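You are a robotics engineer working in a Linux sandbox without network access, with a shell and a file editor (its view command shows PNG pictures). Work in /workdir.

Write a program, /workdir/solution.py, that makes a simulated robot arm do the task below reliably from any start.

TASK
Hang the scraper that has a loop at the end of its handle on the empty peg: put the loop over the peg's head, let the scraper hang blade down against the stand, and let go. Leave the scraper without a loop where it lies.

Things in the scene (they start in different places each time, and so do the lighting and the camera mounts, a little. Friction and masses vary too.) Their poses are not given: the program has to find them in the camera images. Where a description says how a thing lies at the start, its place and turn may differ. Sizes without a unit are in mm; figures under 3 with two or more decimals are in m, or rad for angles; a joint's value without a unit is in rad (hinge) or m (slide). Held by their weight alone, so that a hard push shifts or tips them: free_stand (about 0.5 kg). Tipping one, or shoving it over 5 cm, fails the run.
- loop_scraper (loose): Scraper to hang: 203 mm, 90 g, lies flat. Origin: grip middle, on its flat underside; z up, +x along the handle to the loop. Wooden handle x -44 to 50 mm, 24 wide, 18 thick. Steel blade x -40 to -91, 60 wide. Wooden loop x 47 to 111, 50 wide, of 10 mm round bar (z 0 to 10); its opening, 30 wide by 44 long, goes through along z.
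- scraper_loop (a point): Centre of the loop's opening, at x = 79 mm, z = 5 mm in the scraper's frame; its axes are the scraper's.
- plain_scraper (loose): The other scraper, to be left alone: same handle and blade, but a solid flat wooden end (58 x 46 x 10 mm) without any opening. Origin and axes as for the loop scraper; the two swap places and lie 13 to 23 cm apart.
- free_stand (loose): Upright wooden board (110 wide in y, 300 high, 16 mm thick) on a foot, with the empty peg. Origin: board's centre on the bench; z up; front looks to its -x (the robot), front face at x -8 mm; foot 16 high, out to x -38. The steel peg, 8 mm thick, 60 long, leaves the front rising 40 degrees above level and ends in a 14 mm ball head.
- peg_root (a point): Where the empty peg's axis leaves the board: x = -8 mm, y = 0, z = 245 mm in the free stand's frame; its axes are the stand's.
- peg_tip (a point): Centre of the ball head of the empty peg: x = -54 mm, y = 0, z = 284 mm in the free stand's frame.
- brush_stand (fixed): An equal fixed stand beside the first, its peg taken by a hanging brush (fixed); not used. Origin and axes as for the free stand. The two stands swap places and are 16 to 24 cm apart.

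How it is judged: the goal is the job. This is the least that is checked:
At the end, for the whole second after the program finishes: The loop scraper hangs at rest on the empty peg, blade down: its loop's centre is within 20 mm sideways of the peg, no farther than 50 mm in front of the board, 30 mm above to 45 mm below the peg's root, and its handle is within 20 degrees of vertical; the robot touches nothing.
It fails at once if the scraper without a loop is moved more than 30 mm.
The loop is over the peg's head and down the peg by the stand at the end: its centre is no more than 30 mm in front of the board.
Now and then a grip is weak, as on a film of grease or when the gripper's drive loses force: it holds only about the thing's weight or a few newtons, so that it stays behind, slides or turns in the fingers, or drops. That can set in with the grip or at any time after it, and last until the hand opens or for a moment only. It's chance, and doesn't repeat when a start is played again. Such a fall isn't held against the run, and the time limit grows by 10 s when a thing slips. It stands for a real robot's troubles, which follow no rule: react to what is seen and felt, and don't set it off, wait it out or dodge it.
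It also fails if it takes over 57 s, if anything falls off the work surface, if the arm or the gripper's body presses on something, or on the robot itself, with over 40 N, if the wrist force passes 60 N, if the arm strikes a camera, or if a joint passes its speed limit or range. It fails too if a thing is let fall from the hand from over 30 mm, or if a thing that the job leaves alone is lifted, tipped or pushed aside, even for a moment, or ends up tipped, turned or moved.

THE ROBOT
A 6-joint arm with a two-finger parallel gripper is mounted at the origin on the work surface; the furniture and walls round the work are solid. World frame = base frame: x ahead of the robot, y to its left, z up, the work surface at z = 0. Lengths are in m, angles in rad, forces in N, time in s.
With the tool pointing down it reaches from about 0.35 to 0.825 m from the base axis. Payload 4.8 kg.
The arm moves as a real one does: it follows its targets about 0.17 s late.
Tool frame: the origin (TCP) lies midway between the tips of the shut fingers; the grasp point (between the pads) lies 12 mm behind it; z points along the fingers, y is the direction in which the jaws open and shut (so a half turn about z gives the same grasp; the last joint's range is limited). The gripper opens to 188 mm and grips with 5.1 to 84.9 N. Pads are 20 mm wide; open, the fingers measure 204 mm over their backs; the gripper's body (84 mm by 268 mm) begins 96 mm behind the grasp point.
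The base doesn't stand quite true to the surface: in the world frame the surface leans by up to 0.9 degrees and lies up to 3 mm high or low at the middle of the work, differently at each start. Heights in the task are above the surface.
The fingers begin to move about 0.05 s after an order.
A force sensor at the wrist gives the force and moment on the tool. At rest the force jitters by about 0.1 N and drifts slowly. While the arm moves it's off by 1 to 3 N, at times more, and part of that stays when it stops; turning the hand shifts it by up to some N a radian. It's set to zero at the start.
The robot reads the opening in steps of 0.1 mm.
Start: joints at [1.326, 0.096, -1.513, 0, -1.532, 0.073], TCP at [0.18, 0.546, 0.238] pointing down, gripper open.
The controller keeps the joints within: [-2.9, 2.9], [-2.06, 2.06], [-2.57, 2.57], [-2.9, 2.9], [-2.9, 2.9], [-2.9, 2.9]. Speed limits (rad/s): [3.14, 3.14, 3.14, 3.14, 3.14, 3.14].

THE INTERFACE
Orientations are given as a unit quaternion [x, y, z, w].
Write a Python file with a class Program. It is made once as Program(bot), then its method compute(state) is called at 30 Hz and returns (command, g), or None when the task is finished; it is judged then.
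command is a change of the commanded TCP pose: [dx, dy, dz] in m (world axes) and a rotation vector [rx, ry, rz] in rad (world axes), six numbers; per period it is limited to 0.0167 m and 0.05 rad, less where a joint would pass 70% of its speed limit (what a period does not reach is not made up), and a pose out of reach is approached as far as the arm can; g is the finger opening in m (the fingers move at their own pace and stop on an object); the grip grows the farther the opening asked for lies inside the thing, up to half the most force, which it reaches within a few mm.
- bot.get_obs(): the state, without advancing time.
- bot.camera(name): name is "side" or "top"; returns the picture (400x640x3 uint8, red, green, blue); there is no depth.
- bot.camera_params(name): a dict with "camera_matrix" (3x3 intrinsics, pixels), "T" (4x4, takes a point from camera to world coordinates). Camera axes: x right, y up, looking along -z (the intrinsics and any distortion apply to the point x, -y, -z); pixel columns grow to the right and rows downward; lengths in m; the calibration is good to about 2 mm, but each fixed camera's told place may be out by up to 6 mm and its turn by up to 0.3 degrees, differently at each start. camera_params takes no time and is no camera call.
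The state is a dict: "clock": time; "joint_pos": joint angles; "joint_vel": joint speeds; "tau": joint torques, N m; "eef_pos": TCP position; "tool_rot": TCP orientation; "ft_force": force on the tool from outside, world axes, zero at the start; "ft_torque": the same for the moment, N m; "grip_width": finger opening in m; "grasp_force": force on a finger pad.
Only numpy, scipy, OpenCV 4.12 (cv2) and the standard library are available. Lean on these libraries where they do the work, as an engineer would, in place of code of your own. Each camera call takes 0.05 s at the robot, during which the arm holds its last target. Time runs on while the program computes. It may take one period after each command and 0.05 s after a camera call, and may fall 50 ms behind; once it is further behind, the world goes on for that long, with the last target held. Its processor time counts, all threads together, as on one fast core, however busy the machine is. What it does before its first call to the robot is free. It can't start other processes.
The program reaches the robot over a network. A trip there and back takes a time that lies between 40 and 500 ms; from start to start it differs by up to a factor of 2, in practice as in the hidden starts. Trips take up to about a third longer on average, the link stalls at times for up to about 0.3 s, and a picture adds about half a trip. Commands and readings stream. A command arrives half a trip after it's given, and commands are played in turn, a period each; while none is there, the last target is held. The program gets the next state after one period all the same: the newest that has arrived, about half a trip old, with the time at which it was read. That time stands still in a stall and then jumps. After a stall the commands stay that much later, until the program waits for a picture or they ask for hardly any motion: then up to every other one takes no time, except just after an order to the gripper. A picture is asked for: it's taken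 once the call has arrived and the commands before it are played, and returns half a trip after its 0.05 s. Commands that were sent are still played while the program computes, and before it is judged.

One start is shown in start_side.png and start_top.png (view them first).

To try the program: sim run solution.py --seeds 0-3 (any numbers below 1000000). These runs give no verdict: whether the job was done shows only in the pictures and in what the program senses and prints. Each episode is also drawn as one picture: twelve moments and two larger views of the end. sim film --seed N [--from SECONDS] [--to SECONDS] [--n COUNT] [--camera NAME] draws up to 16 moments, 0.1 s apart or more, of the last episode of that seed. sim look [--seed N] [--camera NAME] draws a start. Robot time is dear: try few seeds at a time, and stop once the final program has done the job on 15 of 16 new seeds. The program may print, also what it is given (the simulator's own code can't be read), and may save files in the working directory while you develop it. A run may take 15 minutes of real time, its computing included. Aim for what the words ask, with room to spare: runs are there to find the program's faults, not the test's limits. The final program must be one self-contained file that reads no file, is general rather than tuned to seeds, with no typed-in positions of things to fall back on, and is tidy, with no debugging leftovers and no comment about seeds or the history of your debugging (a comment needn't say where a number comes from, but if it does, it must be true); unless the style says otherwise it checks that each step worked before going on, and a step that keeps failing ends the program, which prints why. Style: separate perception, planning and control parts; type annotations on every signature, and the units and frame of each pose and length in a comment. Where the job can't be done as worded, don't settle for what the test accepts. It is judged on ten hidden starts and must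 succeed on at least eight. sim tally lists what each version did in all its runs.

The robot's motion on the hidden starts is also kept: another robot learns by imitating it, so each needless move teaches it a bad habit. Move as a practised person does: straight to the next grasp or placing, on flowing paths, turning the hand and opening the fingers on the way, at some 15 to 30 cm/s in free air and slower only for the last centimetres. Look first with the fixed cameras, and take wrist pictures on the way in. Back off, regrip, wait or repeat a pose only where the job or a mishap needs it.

View /workdir/start_side.png

View /workdir/start_top.png

```bash
cd /workdir; ls -la; sim --help; sim run --help; sim look --help; sim film --help; nproc; python3 -c "import cv2,scipy,numpy;print(cv2.__version__,scipy.__version__,numpy.__version__)"; python3 -V
```

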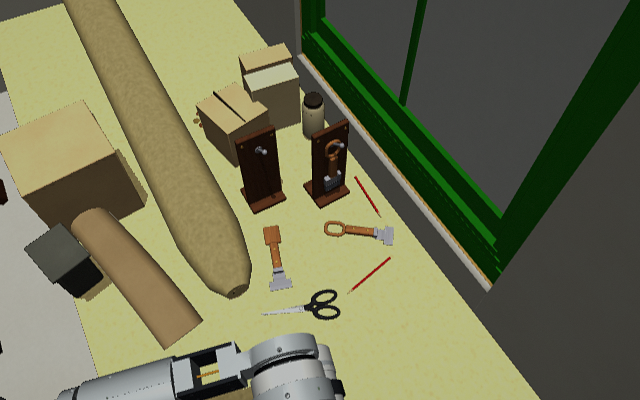

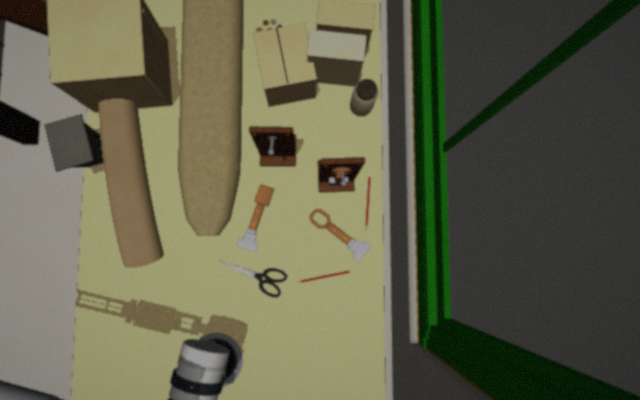

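```text
total 720
drwxr-xr-x  3 agent agent   4096 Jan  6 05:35 .
drwxr-xr-x 23 root  root    4096 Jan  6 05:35 ..
drwxr-xr-x  2 agent agent   4096 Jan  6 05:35 pics
-rw-r--r--  1 agent agent 343576 Jan  1  1970 start_side.png
-rw-r--r--  1 agent agent 378837 Jan  1  1970 start_top.png
usage: sim [-h] {run,look,film,tally} ...

positional arguments:
  {run,look,film,tally}

options:
  -h, --help            show this help message and exit
usage: sim run [-h] [--seeds SEEDS] [--film] program

positional arguments:
  program

options:
  -h, --help     show this help message and exit
  --seeds SEEDS
  --film
usage: sim look [-h] [--seed SEED] [--camera CAMERA]

options:
  -h, --help       show this help message and exit
  --seed SEED
  --camera CAMERA
usage: sim film [-h] [--seed SEED] [--from START] [--to STOP] [--n N]
                [--camera CAMERA]

options:
  -h, --help       show this help message and exit
  --seed SEED
  --from START
  --to STOP
  --n N
  --camera CAMERA
4
4.12.0 1.16.1 2.3.5
Python 3.13.15
```

```bash
cd /workdir; ls -la . pics; sim tally; time sim look --seed 1; ls pics
```

```text
.:
total 720
drwxr-xr-x  3 agent agent   4096 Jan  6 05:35 .
drwxr-xr-x 23 root  root    4096 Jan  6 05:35 ..
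drwxr-xr-x  2 agent agent   4096 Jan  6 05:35 pics
-rw-r--r--  1 agent agent 343576 Jan  1  1970 start_side.png
-rw-r--r--  1 agent agent 378837 Jan  1  1970 start_top.png

pics:
total 8
drwxr-xr-x 2 agent agent 4096 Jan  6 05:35 .
drwxr-xr-x 3 agent agent 4096 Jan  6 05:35 ..
no runs yet
picture: /workdir/pics/look_1.png
look_1.png

real	0m4.561s
user	0m0.028s
sys	0m0.004s
```

View /workdir/pics/look_1.png

```bash
cd /workdir; mkdir -p data; cat > grab.py <<'E'
import numpy as np, pickle, os, time
class Program:
    def __init__(s,bot):
        s.bot=bot
    def compute(s,state):
        b=s.bot
        d={'state':state}
        for n in('side','top'):
            d[n+'_p']=b.camera_params(n)
            d[n]=[]
            for i in range(2):
                d[n].append(b.camera(n)); print(n,b.get_obs()['clock'])
        print(d['side_p'],d['top_p'],state)
        import hashlib
        fn='/workdir/data/%s.pkl'%hashlib.md5(np.array(d['side_p']['T']).tobytes()).hexdigest()[:6]
        print(fn)
        pickle.dump(d,open(fn,'wb'))
        return None
E
time sim run grab.py --seeds 0-1; ls data pics
```

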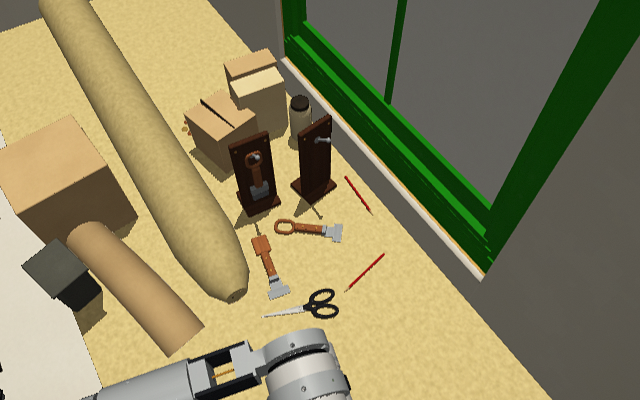

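```text
seed 0: ran (2.18 s)
  peaks (forces smoothed over 0.04 s; joint_speed as a share of its limit): {'wrist_N': 0.05, 'joint_speed': 0.0}
  printed:
    side 0.1583
    side 0.375
    top 0.6
    top 0.825
    {'camera_matrix': array([[499.83024425,   0.        , 319.4747167 ],
           [  0.        , 499.83024425, 196.11897068],
           [  0.        ,   0.        ,   1.        ]]), 'T': array([[-0.5327476 ,  0.69494904, -0.4829346 , -0.20734885],
           [-0.84610199, -0.44890742,  0.28739093,  0.09877628],
           [-0.01707088,  0.56171876,  0.82715212,  1.27336295],
           [ 0.        ,  0.        ,  0.        ,  1.        ]])} {'camera_matrix': array([[497.02503506,   0.        , 314.19905449],
           [  0.        , 497.02503506, 200.27894463],
           [  0.        ,   0.        ,   1.        ]]), 'T': array([[ 0.00265521,  0.99354794, -0.11338186,  0.30333974],
           [-0.99997574,  0.00190794, -0.00669872, -0.26123634],
           [-0.00643917,  0.11339689,  0.9935289 ,  1.48732895],
           [ 0.        ,  0.        ,  0.        ,  1.        ]])} {'clock': 0.0, 'joint_pos': array([ 1.32566699,  0.09645751, -1.51321018,  0.00462457, -1.52813395,
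            0.0732618 ]), 'joint_vel': array([ 1.58937670e-03, -1.31051628e-03, -1.68781159e-03, -2.05653208e-04,
           -1.45075127e-03,  3.20008022e-07]), 'tau': array([-2.21263416e-02, -3.49470621e+01,  2.57602790e+01, -1.23325339e+00,
           -1.00662805e-02,  7.15679063e-03]), 'eef_pos': array([0.17849991, 0.54796066, 0.23813021]), 'tool_rot': array([ 8.10310506e-01,  5.85993134e-01, -3.70184130e-05, -2.98819611e-03]), 'ft_force': array([0., 0., 0.]), 'ft_torque': array([-5.96104458e-05, -8.38738016e-04,  5.07361349e-04]), 'grasp_force': 0.0, 'grip_width': 0.188136}
    /workdir/data/0d090b.pkl
seed 1: ran (1.88 s)
  peaks (forces smoothed over 0.04 s; joint_speed as a share of its limit): {'wrist_N': 0.15, 'joint_speed': 0.0}
  printed:
    side 0.1167
    side 0.2583
    top 0.4083
    top 0.55
    {'camera_matrix': array([[499.83024425,   0.        , 319.4747167 ],
           [  0.        , 499.83024425, 196.11897068],
           [  0.        ,   0.        ,   1.        ]]), 'T': array([[-0.550168  ,  0.703083  , -0.45054352, -0.17401376],
           [-0.8350439 , -0.46056156,  0.30097299,  0.11544938],
           [ 0.00410596,  0.54180933,  0.8404914 ,  1.29792478],
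           [ 0.        ,  0.        ,  0.        ,  1.        ]])} {'camera_matrix': array([[497.02503506,   0.        , 314.19905449],
           [  0.        , 497.02503506, 200.27894463],
           [  0.        ,   0.        ,   1.        ]]), 'T': array([[-0.01917632,  0.99686464, -0.07676697,  0.3211214 ],
           [-0.99979824, -0.01866019,  0.00743503, -0.25829339],
           [ 0.00597923,  0.07689405,  0.99702134,  1.4815124 ],
           [ 0.        ,  0.        ,  0.        ,  1.        ]])} {'clock': 0.0, 'joint_pos': array([ 1.32955737,  0.10127484, -1.5132673 ,  0.00452049, -1.52859926,
            0.07358025]), 'joint_vel': array([-0.00225378,  0.00048471, -0.00054957, -0.00201601,  0.0025447 ,
            0.00187088]), 'tau': array([-2.79147439e-01, -2.25203944e+01,  2.58036955e+01, -1.20889268e+00,
           -2.08295844e-01,  1.65151640e-02]), 'eef_pos': array([0.17634949, 0.54841998, 0.23533574]), 'tool_rot': array([ 0.80926564,  0.58743802, -0.00204894, -0.00122506]), 'ft_force': array([0., 0., 0.]), 'ft_torque': array([0.00972145, 0.00648059, 0.00366315]), 'grasp_force': 0.0, 'grip_width': 0.188136}
    /workdir/data/b0ccc4.pkl
2 run
data:
0d090b.pkl
b0ccc4.pkl

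pics:
look_1.png

real	0m5.128s
user	0m0.028s
sys	0m0.009s
```

```bash
cd /workdir; mv data/0d090b.pkl data/s0.pkl; mv data/b0ccc4.pkl data/s1.pkl
cat > grab.py <<'E'
import pickle
class Program:
    def __init__(s,bot):
        s.bot=bot
    def compute(s,state):
        b=s.bot
        d={'state':state}
        for n in('side','top'):
            d[n+'_p']=b.camera_params(n)
            d[n]=[b.camera(n)]
        print(b.get_obs()['clock'])
        pickle.dump(d,open('/workdir/data/last.pkl','wb'))
        return None
E
for s in $(seq 2 15); do sim run grab.py --seeds $s | grep -v peaks | tr '\n' ' '; echo; mv data/last.pkl data/s$s.pkl; done
cat > mont.py <<'E'
import pickle,cv2,numpy as np
for cam,(x0,y0,x1,y1) in dict(side=(210,100,420,320),top=(200,90,410,310)).items():
  for k in range(2):
    ims=[]
    for s in range(8*k,8*k+8):
        d=pickle.load(open(f'data/s{s}.pkl','rb'))
        ims.append(cv2.resize(d[cam][0][y0:y1,x0:x1,::-1],None,fx=2.3,fy=2.3,interpolation=cv2.INTER_CUBIC))
    cv2.imwrite(f'pics/m_{cam}{k}.png',np.vstack([np.hstack(ims[i:i+4]) for i in (0,4)]))
d=pickle.load(open('data/s0.pkl','rb'))
for c in('side','top'): print(c,(d[c][0].astype(float)-d[c][1]).std())
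E
python3 mont.py
```

View /workdir/pics/m_side0.png

View /workdir/pics/m_top0.png

View /workdir/pics/m_side1.png

View /workdir/pics/m_top1.png

```text
seed 2: ran (1.72 s)   printed:     0.3917 1 run 
seed 3: ran (1.61 s)   printed:     0.275 1 run 
seed 4: ran (1.62 s)   printed:     0.2833 1 run 
seed 5: ran (1.82 s)   printed:     0.4917 1 run 
seed 6: ran (1.61 s)   printed:     0.275 1 run 
seed 7: ran (1.65 s)   printed:     0.3083 1 run 
seed 8: ran (1.69 s)   printed:     0.3417 1 run 
seed 9: ran (1.63 s)   printed:     0.2917 1 run 
seed 10: ran (1.69 s)   printed:     0.35 1 run 
seed 11: ran (1.72 s)   printed:     0.375 1 run 
seed 12: ran (1.62 s)   printed:     0.275 1 run 
seed 13: ran (1.73 s)   printed:     0.375 1 run 
seed 14: ran (1.62 s)   printed:     0.2833 1 run 
seed 15: ran (1.64 s)   printed:     0.3 1 run 
side 1.1857059672536774
top 3.0097624479442815
```

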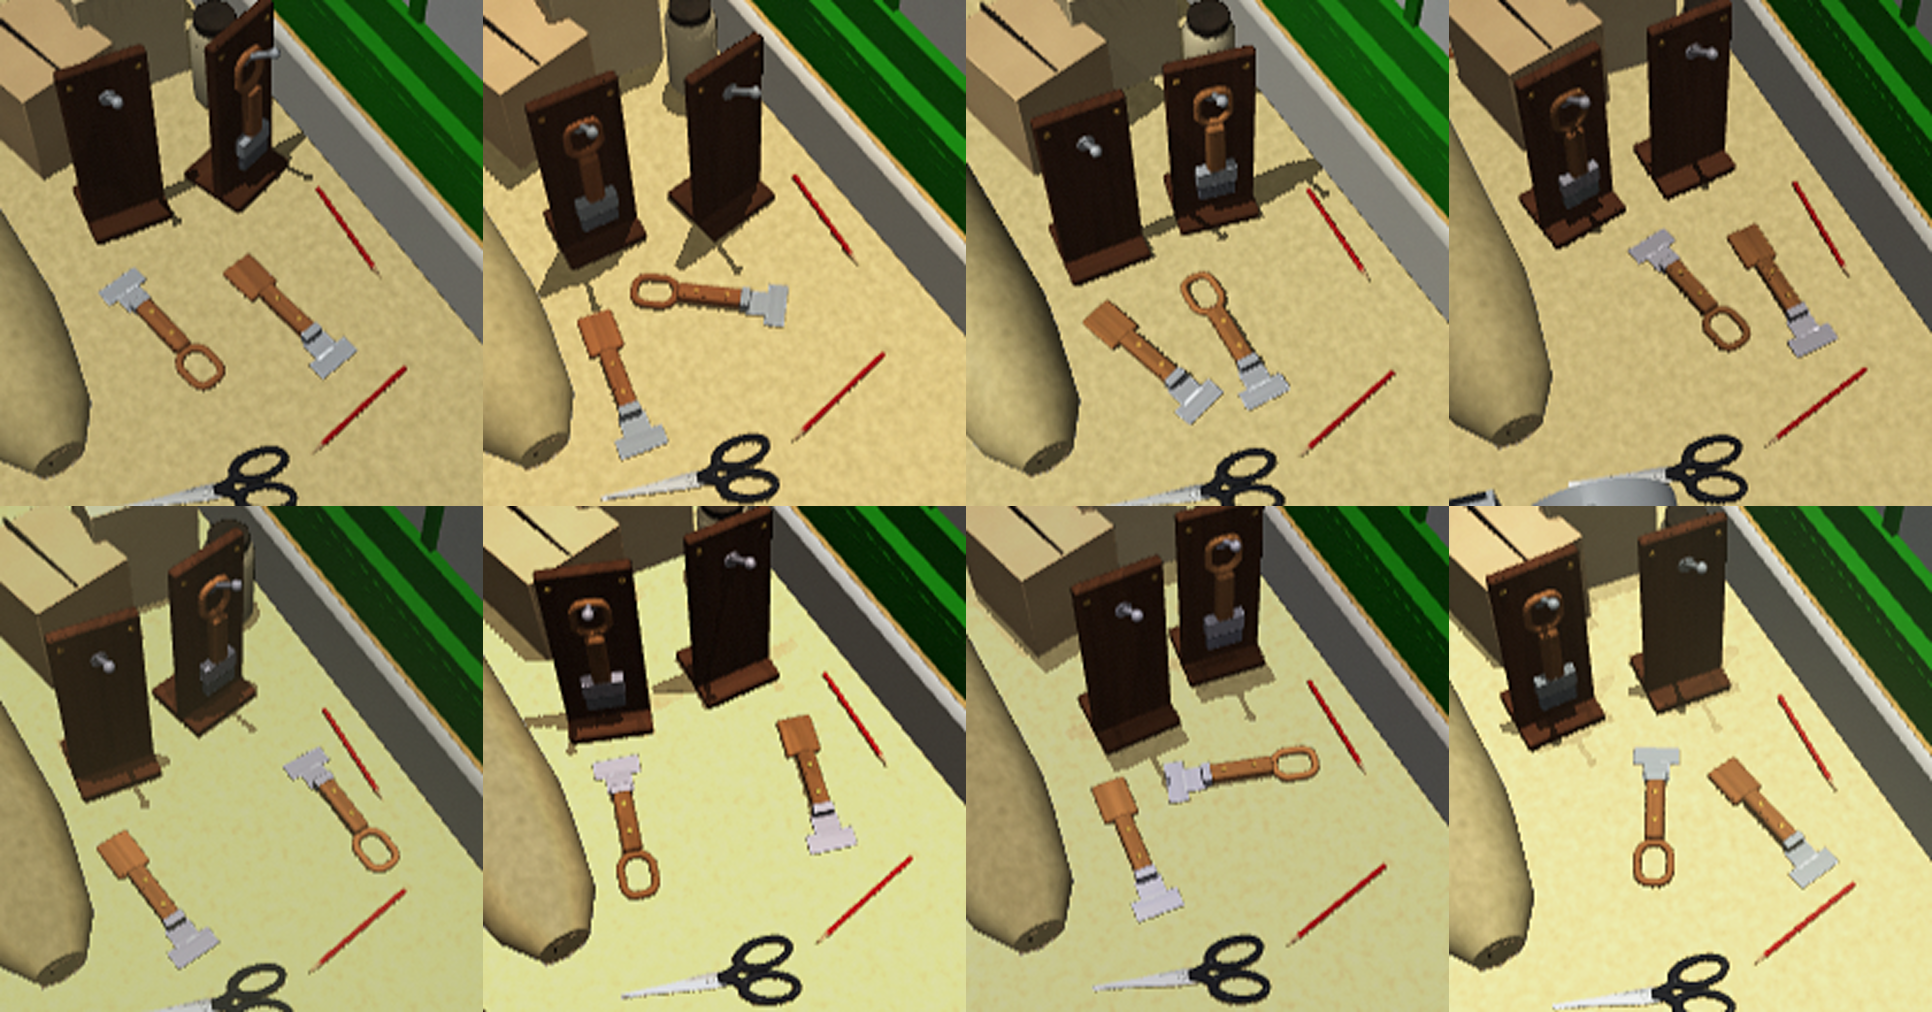

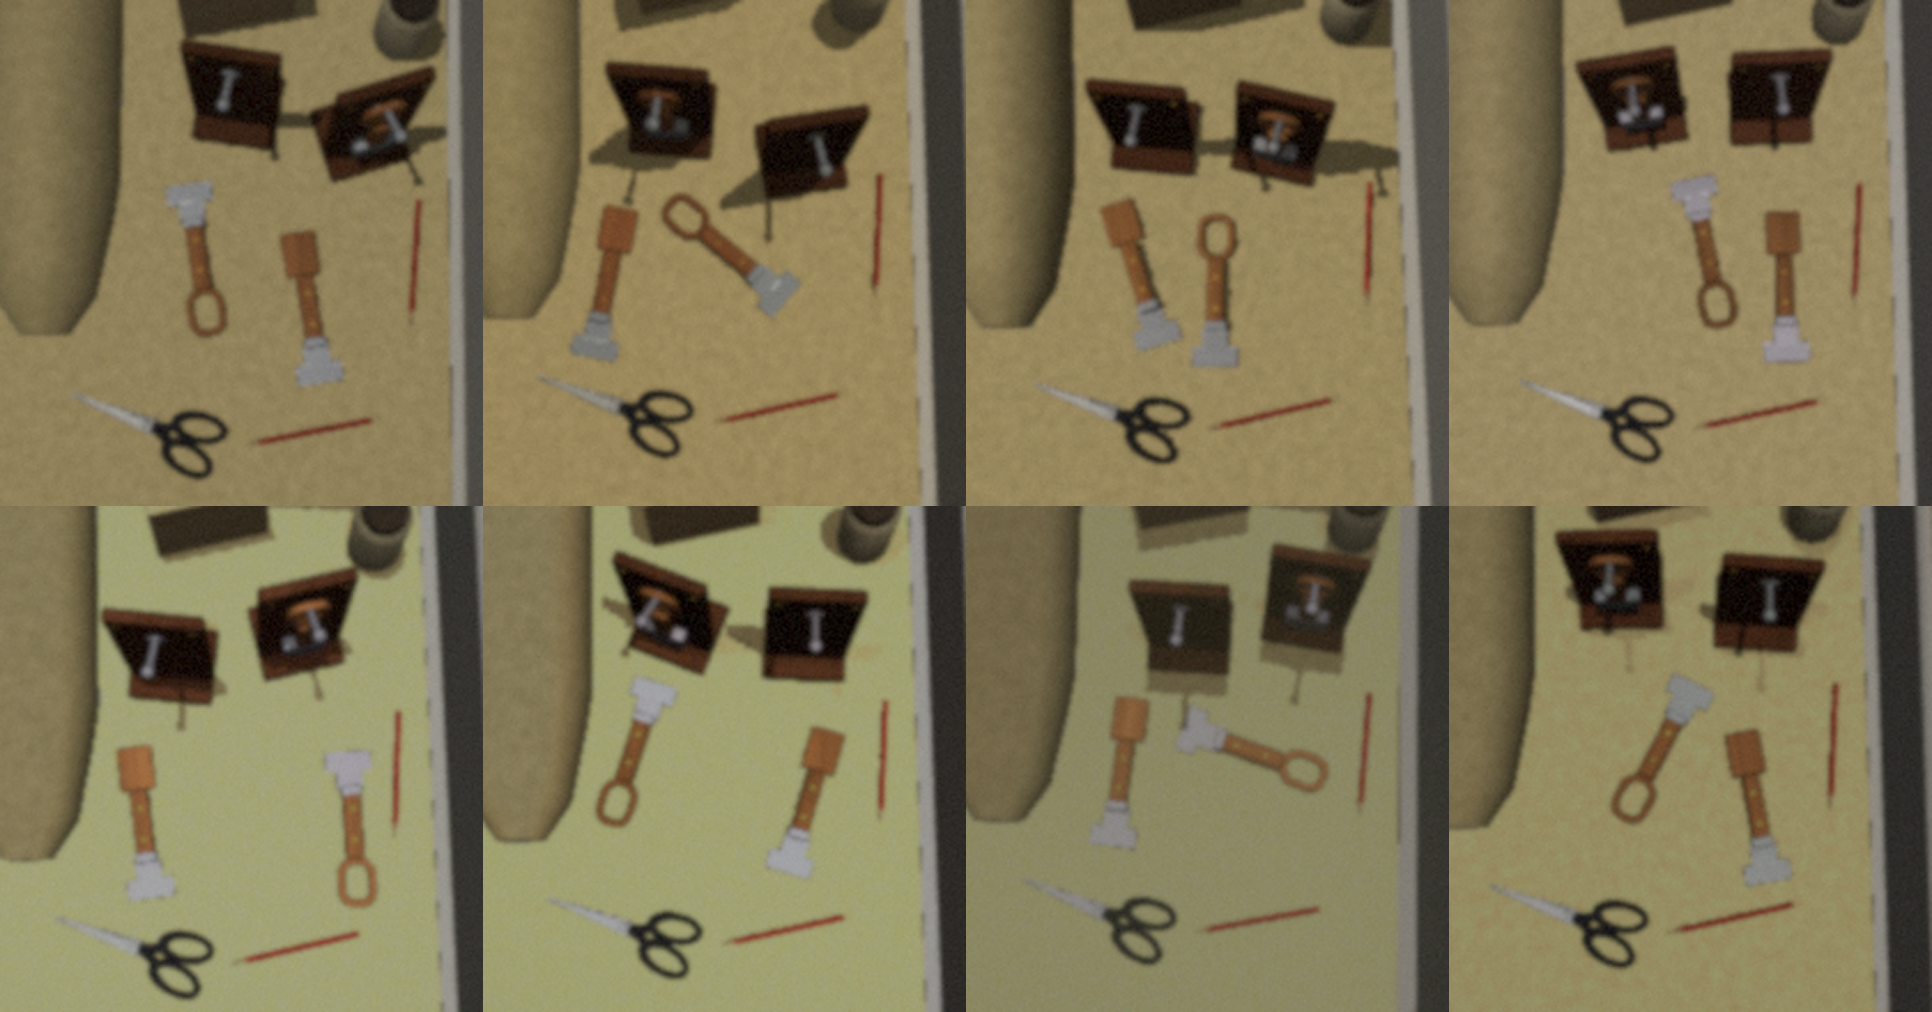

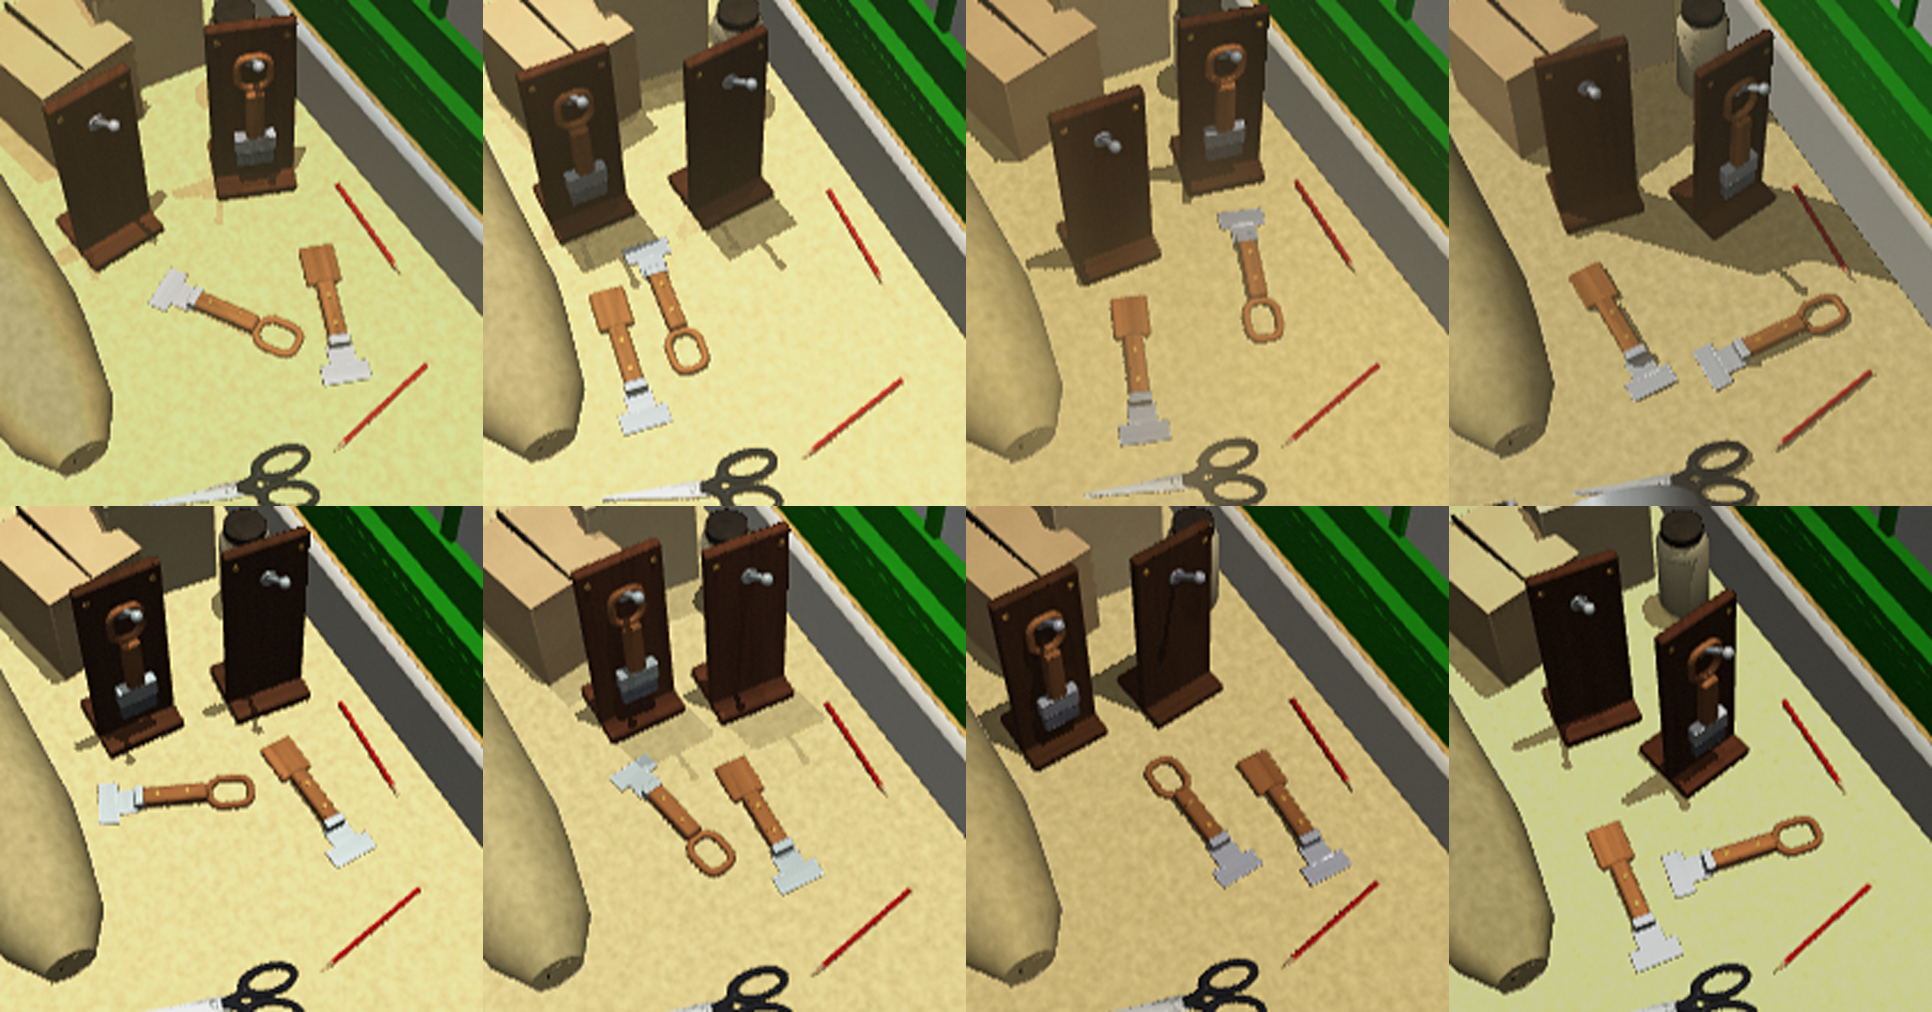

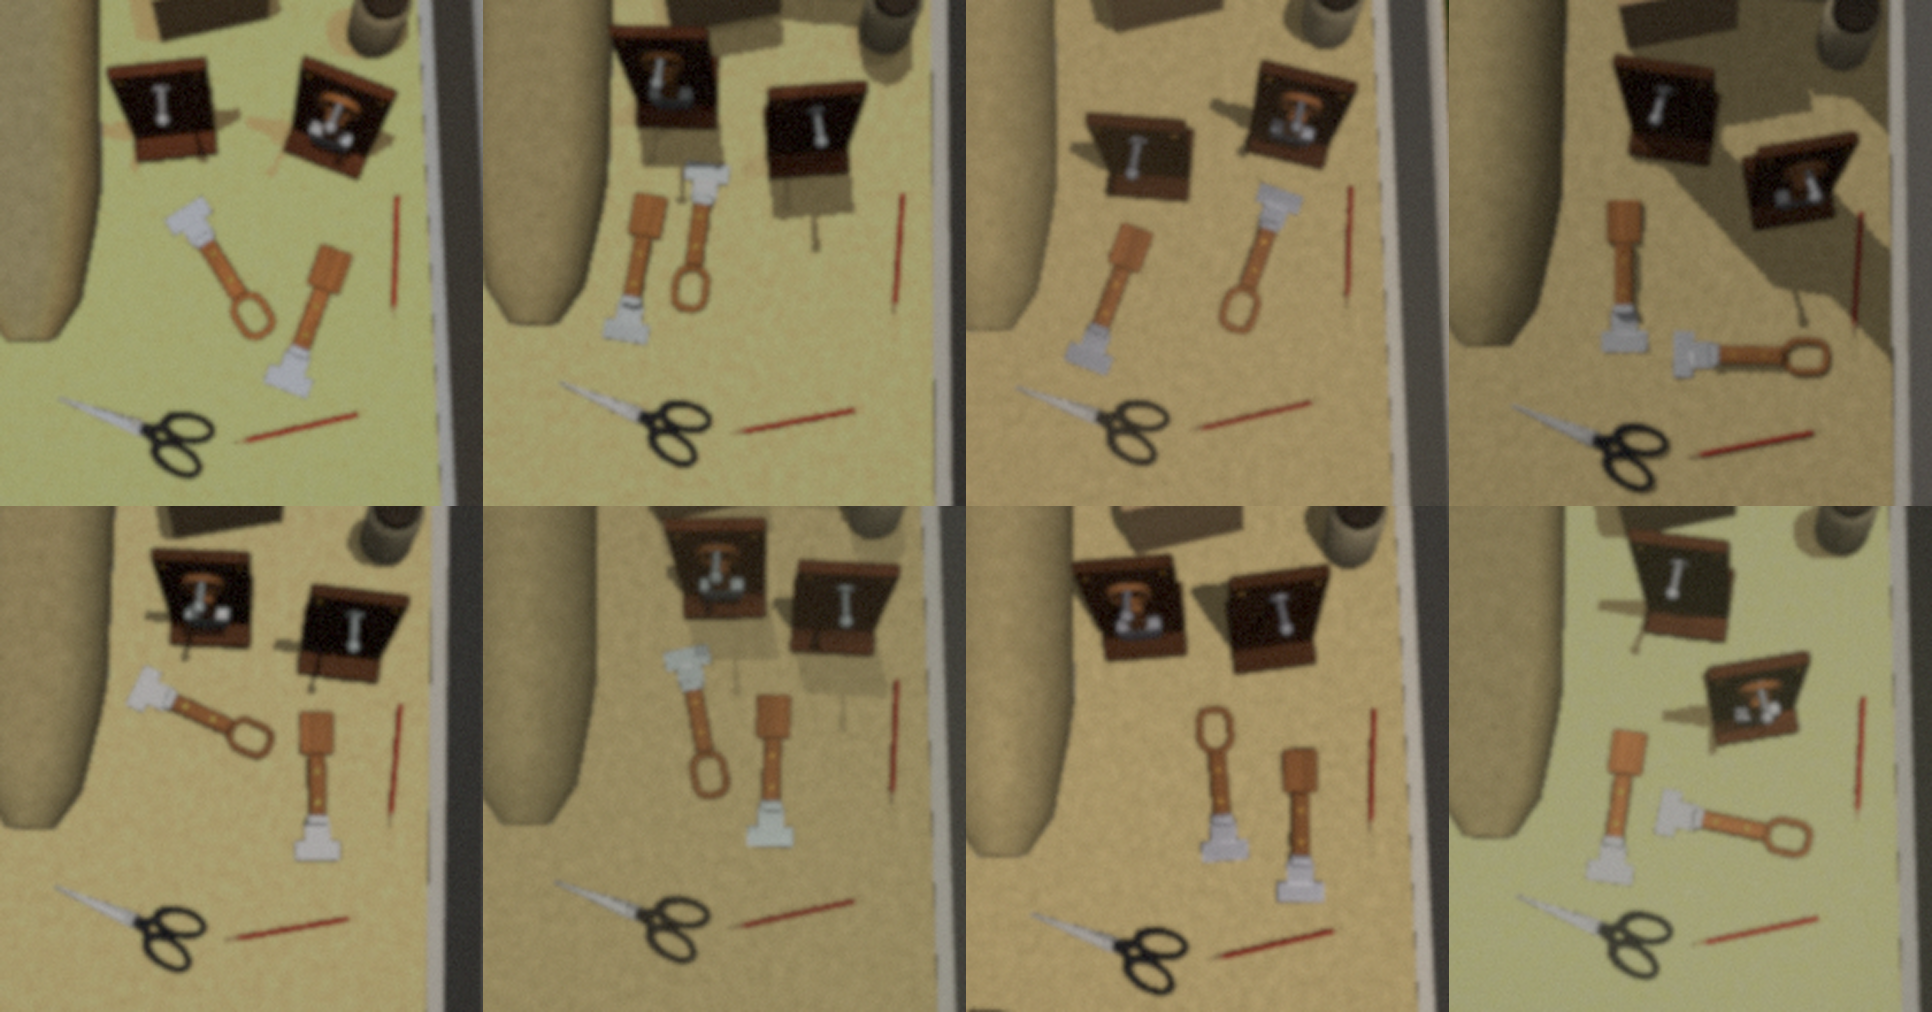

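```bash
cd /workdir; cat > ident.py <<'E'
import pickle, numpy as np
class Program:
    def __init__(s,bot):
        s.bot=bot; s.log=[]; s.pics=[]; s.g=s.run()
    def seg(s,d,T,g):
        n=int(T*30); u=np.linspace(0,1,n+1); w=np.diff(3*u**2-2*u**3)
        for k in w: yield np.array(d)*k,g
    def pic(s,g):
        for i in range(15): yield np.zeros(6),g
        s.pics.append((s.bot.camera('side'),s.bot.camera('top'),s.bot.get_obs()))
    def run(s):
        yield from s.seg([0.27,-0.35,0.15,0,0,-0.6],2,0.06)
        yield from s.seg([0.0,-0.42,0.0,0,0,-0.65],2,0.06)
        yield from s.pic(0.06)
        yield from s.seg([0.05,0.05,0.05,0.4,-0.3,0],1.5,0.024)
        yield from s.seg([0.05,-0.05,-0.02,-0.3,-0.5,0.2],1.5,0.024)
        yield from s.pic(0.024)
        pickle.dump((s.log,s.pics,[s.bot.camera_params(n) for n in('side','top')]),open('/workdir/data/ident.pkl','wb'))
    def compute(s,state):
        c=next(s.g,None); s.log.append((state,c)); return c
E
sim run ident.py --seeds 0 --film
cat > rect.py <<'E'
import pickle,cv2,numpy as np
d=pickle.load(open('data/s4.pkl','rb'))
out=[]
for c in('side','top'):
    K=d[c+'_p']['camera_matrix'];T=d[c+'_p']['T']
    X,Y=np.meshgrid(np.arange(1.0,0.1,-0.001),np.arange(0.2,-0.7,-0.001),indexing='ij')
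    P=(np.stack([X,Y,0*X],-1)-T[:3,3])@T[:3,:3]*[1,-1,-1]@K.T
    uv=(P[...,:2]/P[...,2:]).astype('f4')
    im=cv2.remap(d[c][0][...,::-1],uv,None,cv2.INTER_CUBIC)
    for i in range(0,900,100):
        im[i]//=2;im[:,i]//=2
        cv2.putText(im,'%.1f'%(1-i/1000),(0,i+12),0,.5,(255,0,0));cv2.putText(im,'%.1f'%(.2-i/1000),(i,895),0,.5,(255,0,0))
    out.append(im)
cv2.imwrite('pics/rect.png',np.hstack(out))
l,p,_=pickle.load(open('data/ident.pkl','rb'))
cv2.imwrite('pics/id.png',cv2.resize(np.vstack([np.hstack(a[:2]) for a in p])[...,::-1],None,fx=1.5,fy=1.5))
E
python3 rect.py; ls pics
```

View /workdir/pics/rect.png

View /workdir/pics/id.png

```text
seed 0: ran (10.17 s)
  peaks (forces smoothed over 0.04 s; joint_speed as a share of its limit): {'wrist_N': 2.66, 'joint_speed': 0.22}
seed 0 drawn, picture: /workdir/pics/film_17_0.png
1 run
film_17_0.png
id.png
look_1.png
m_side0.png
m_side1.png
m_top0.png
m_top1.png
rect.png
```

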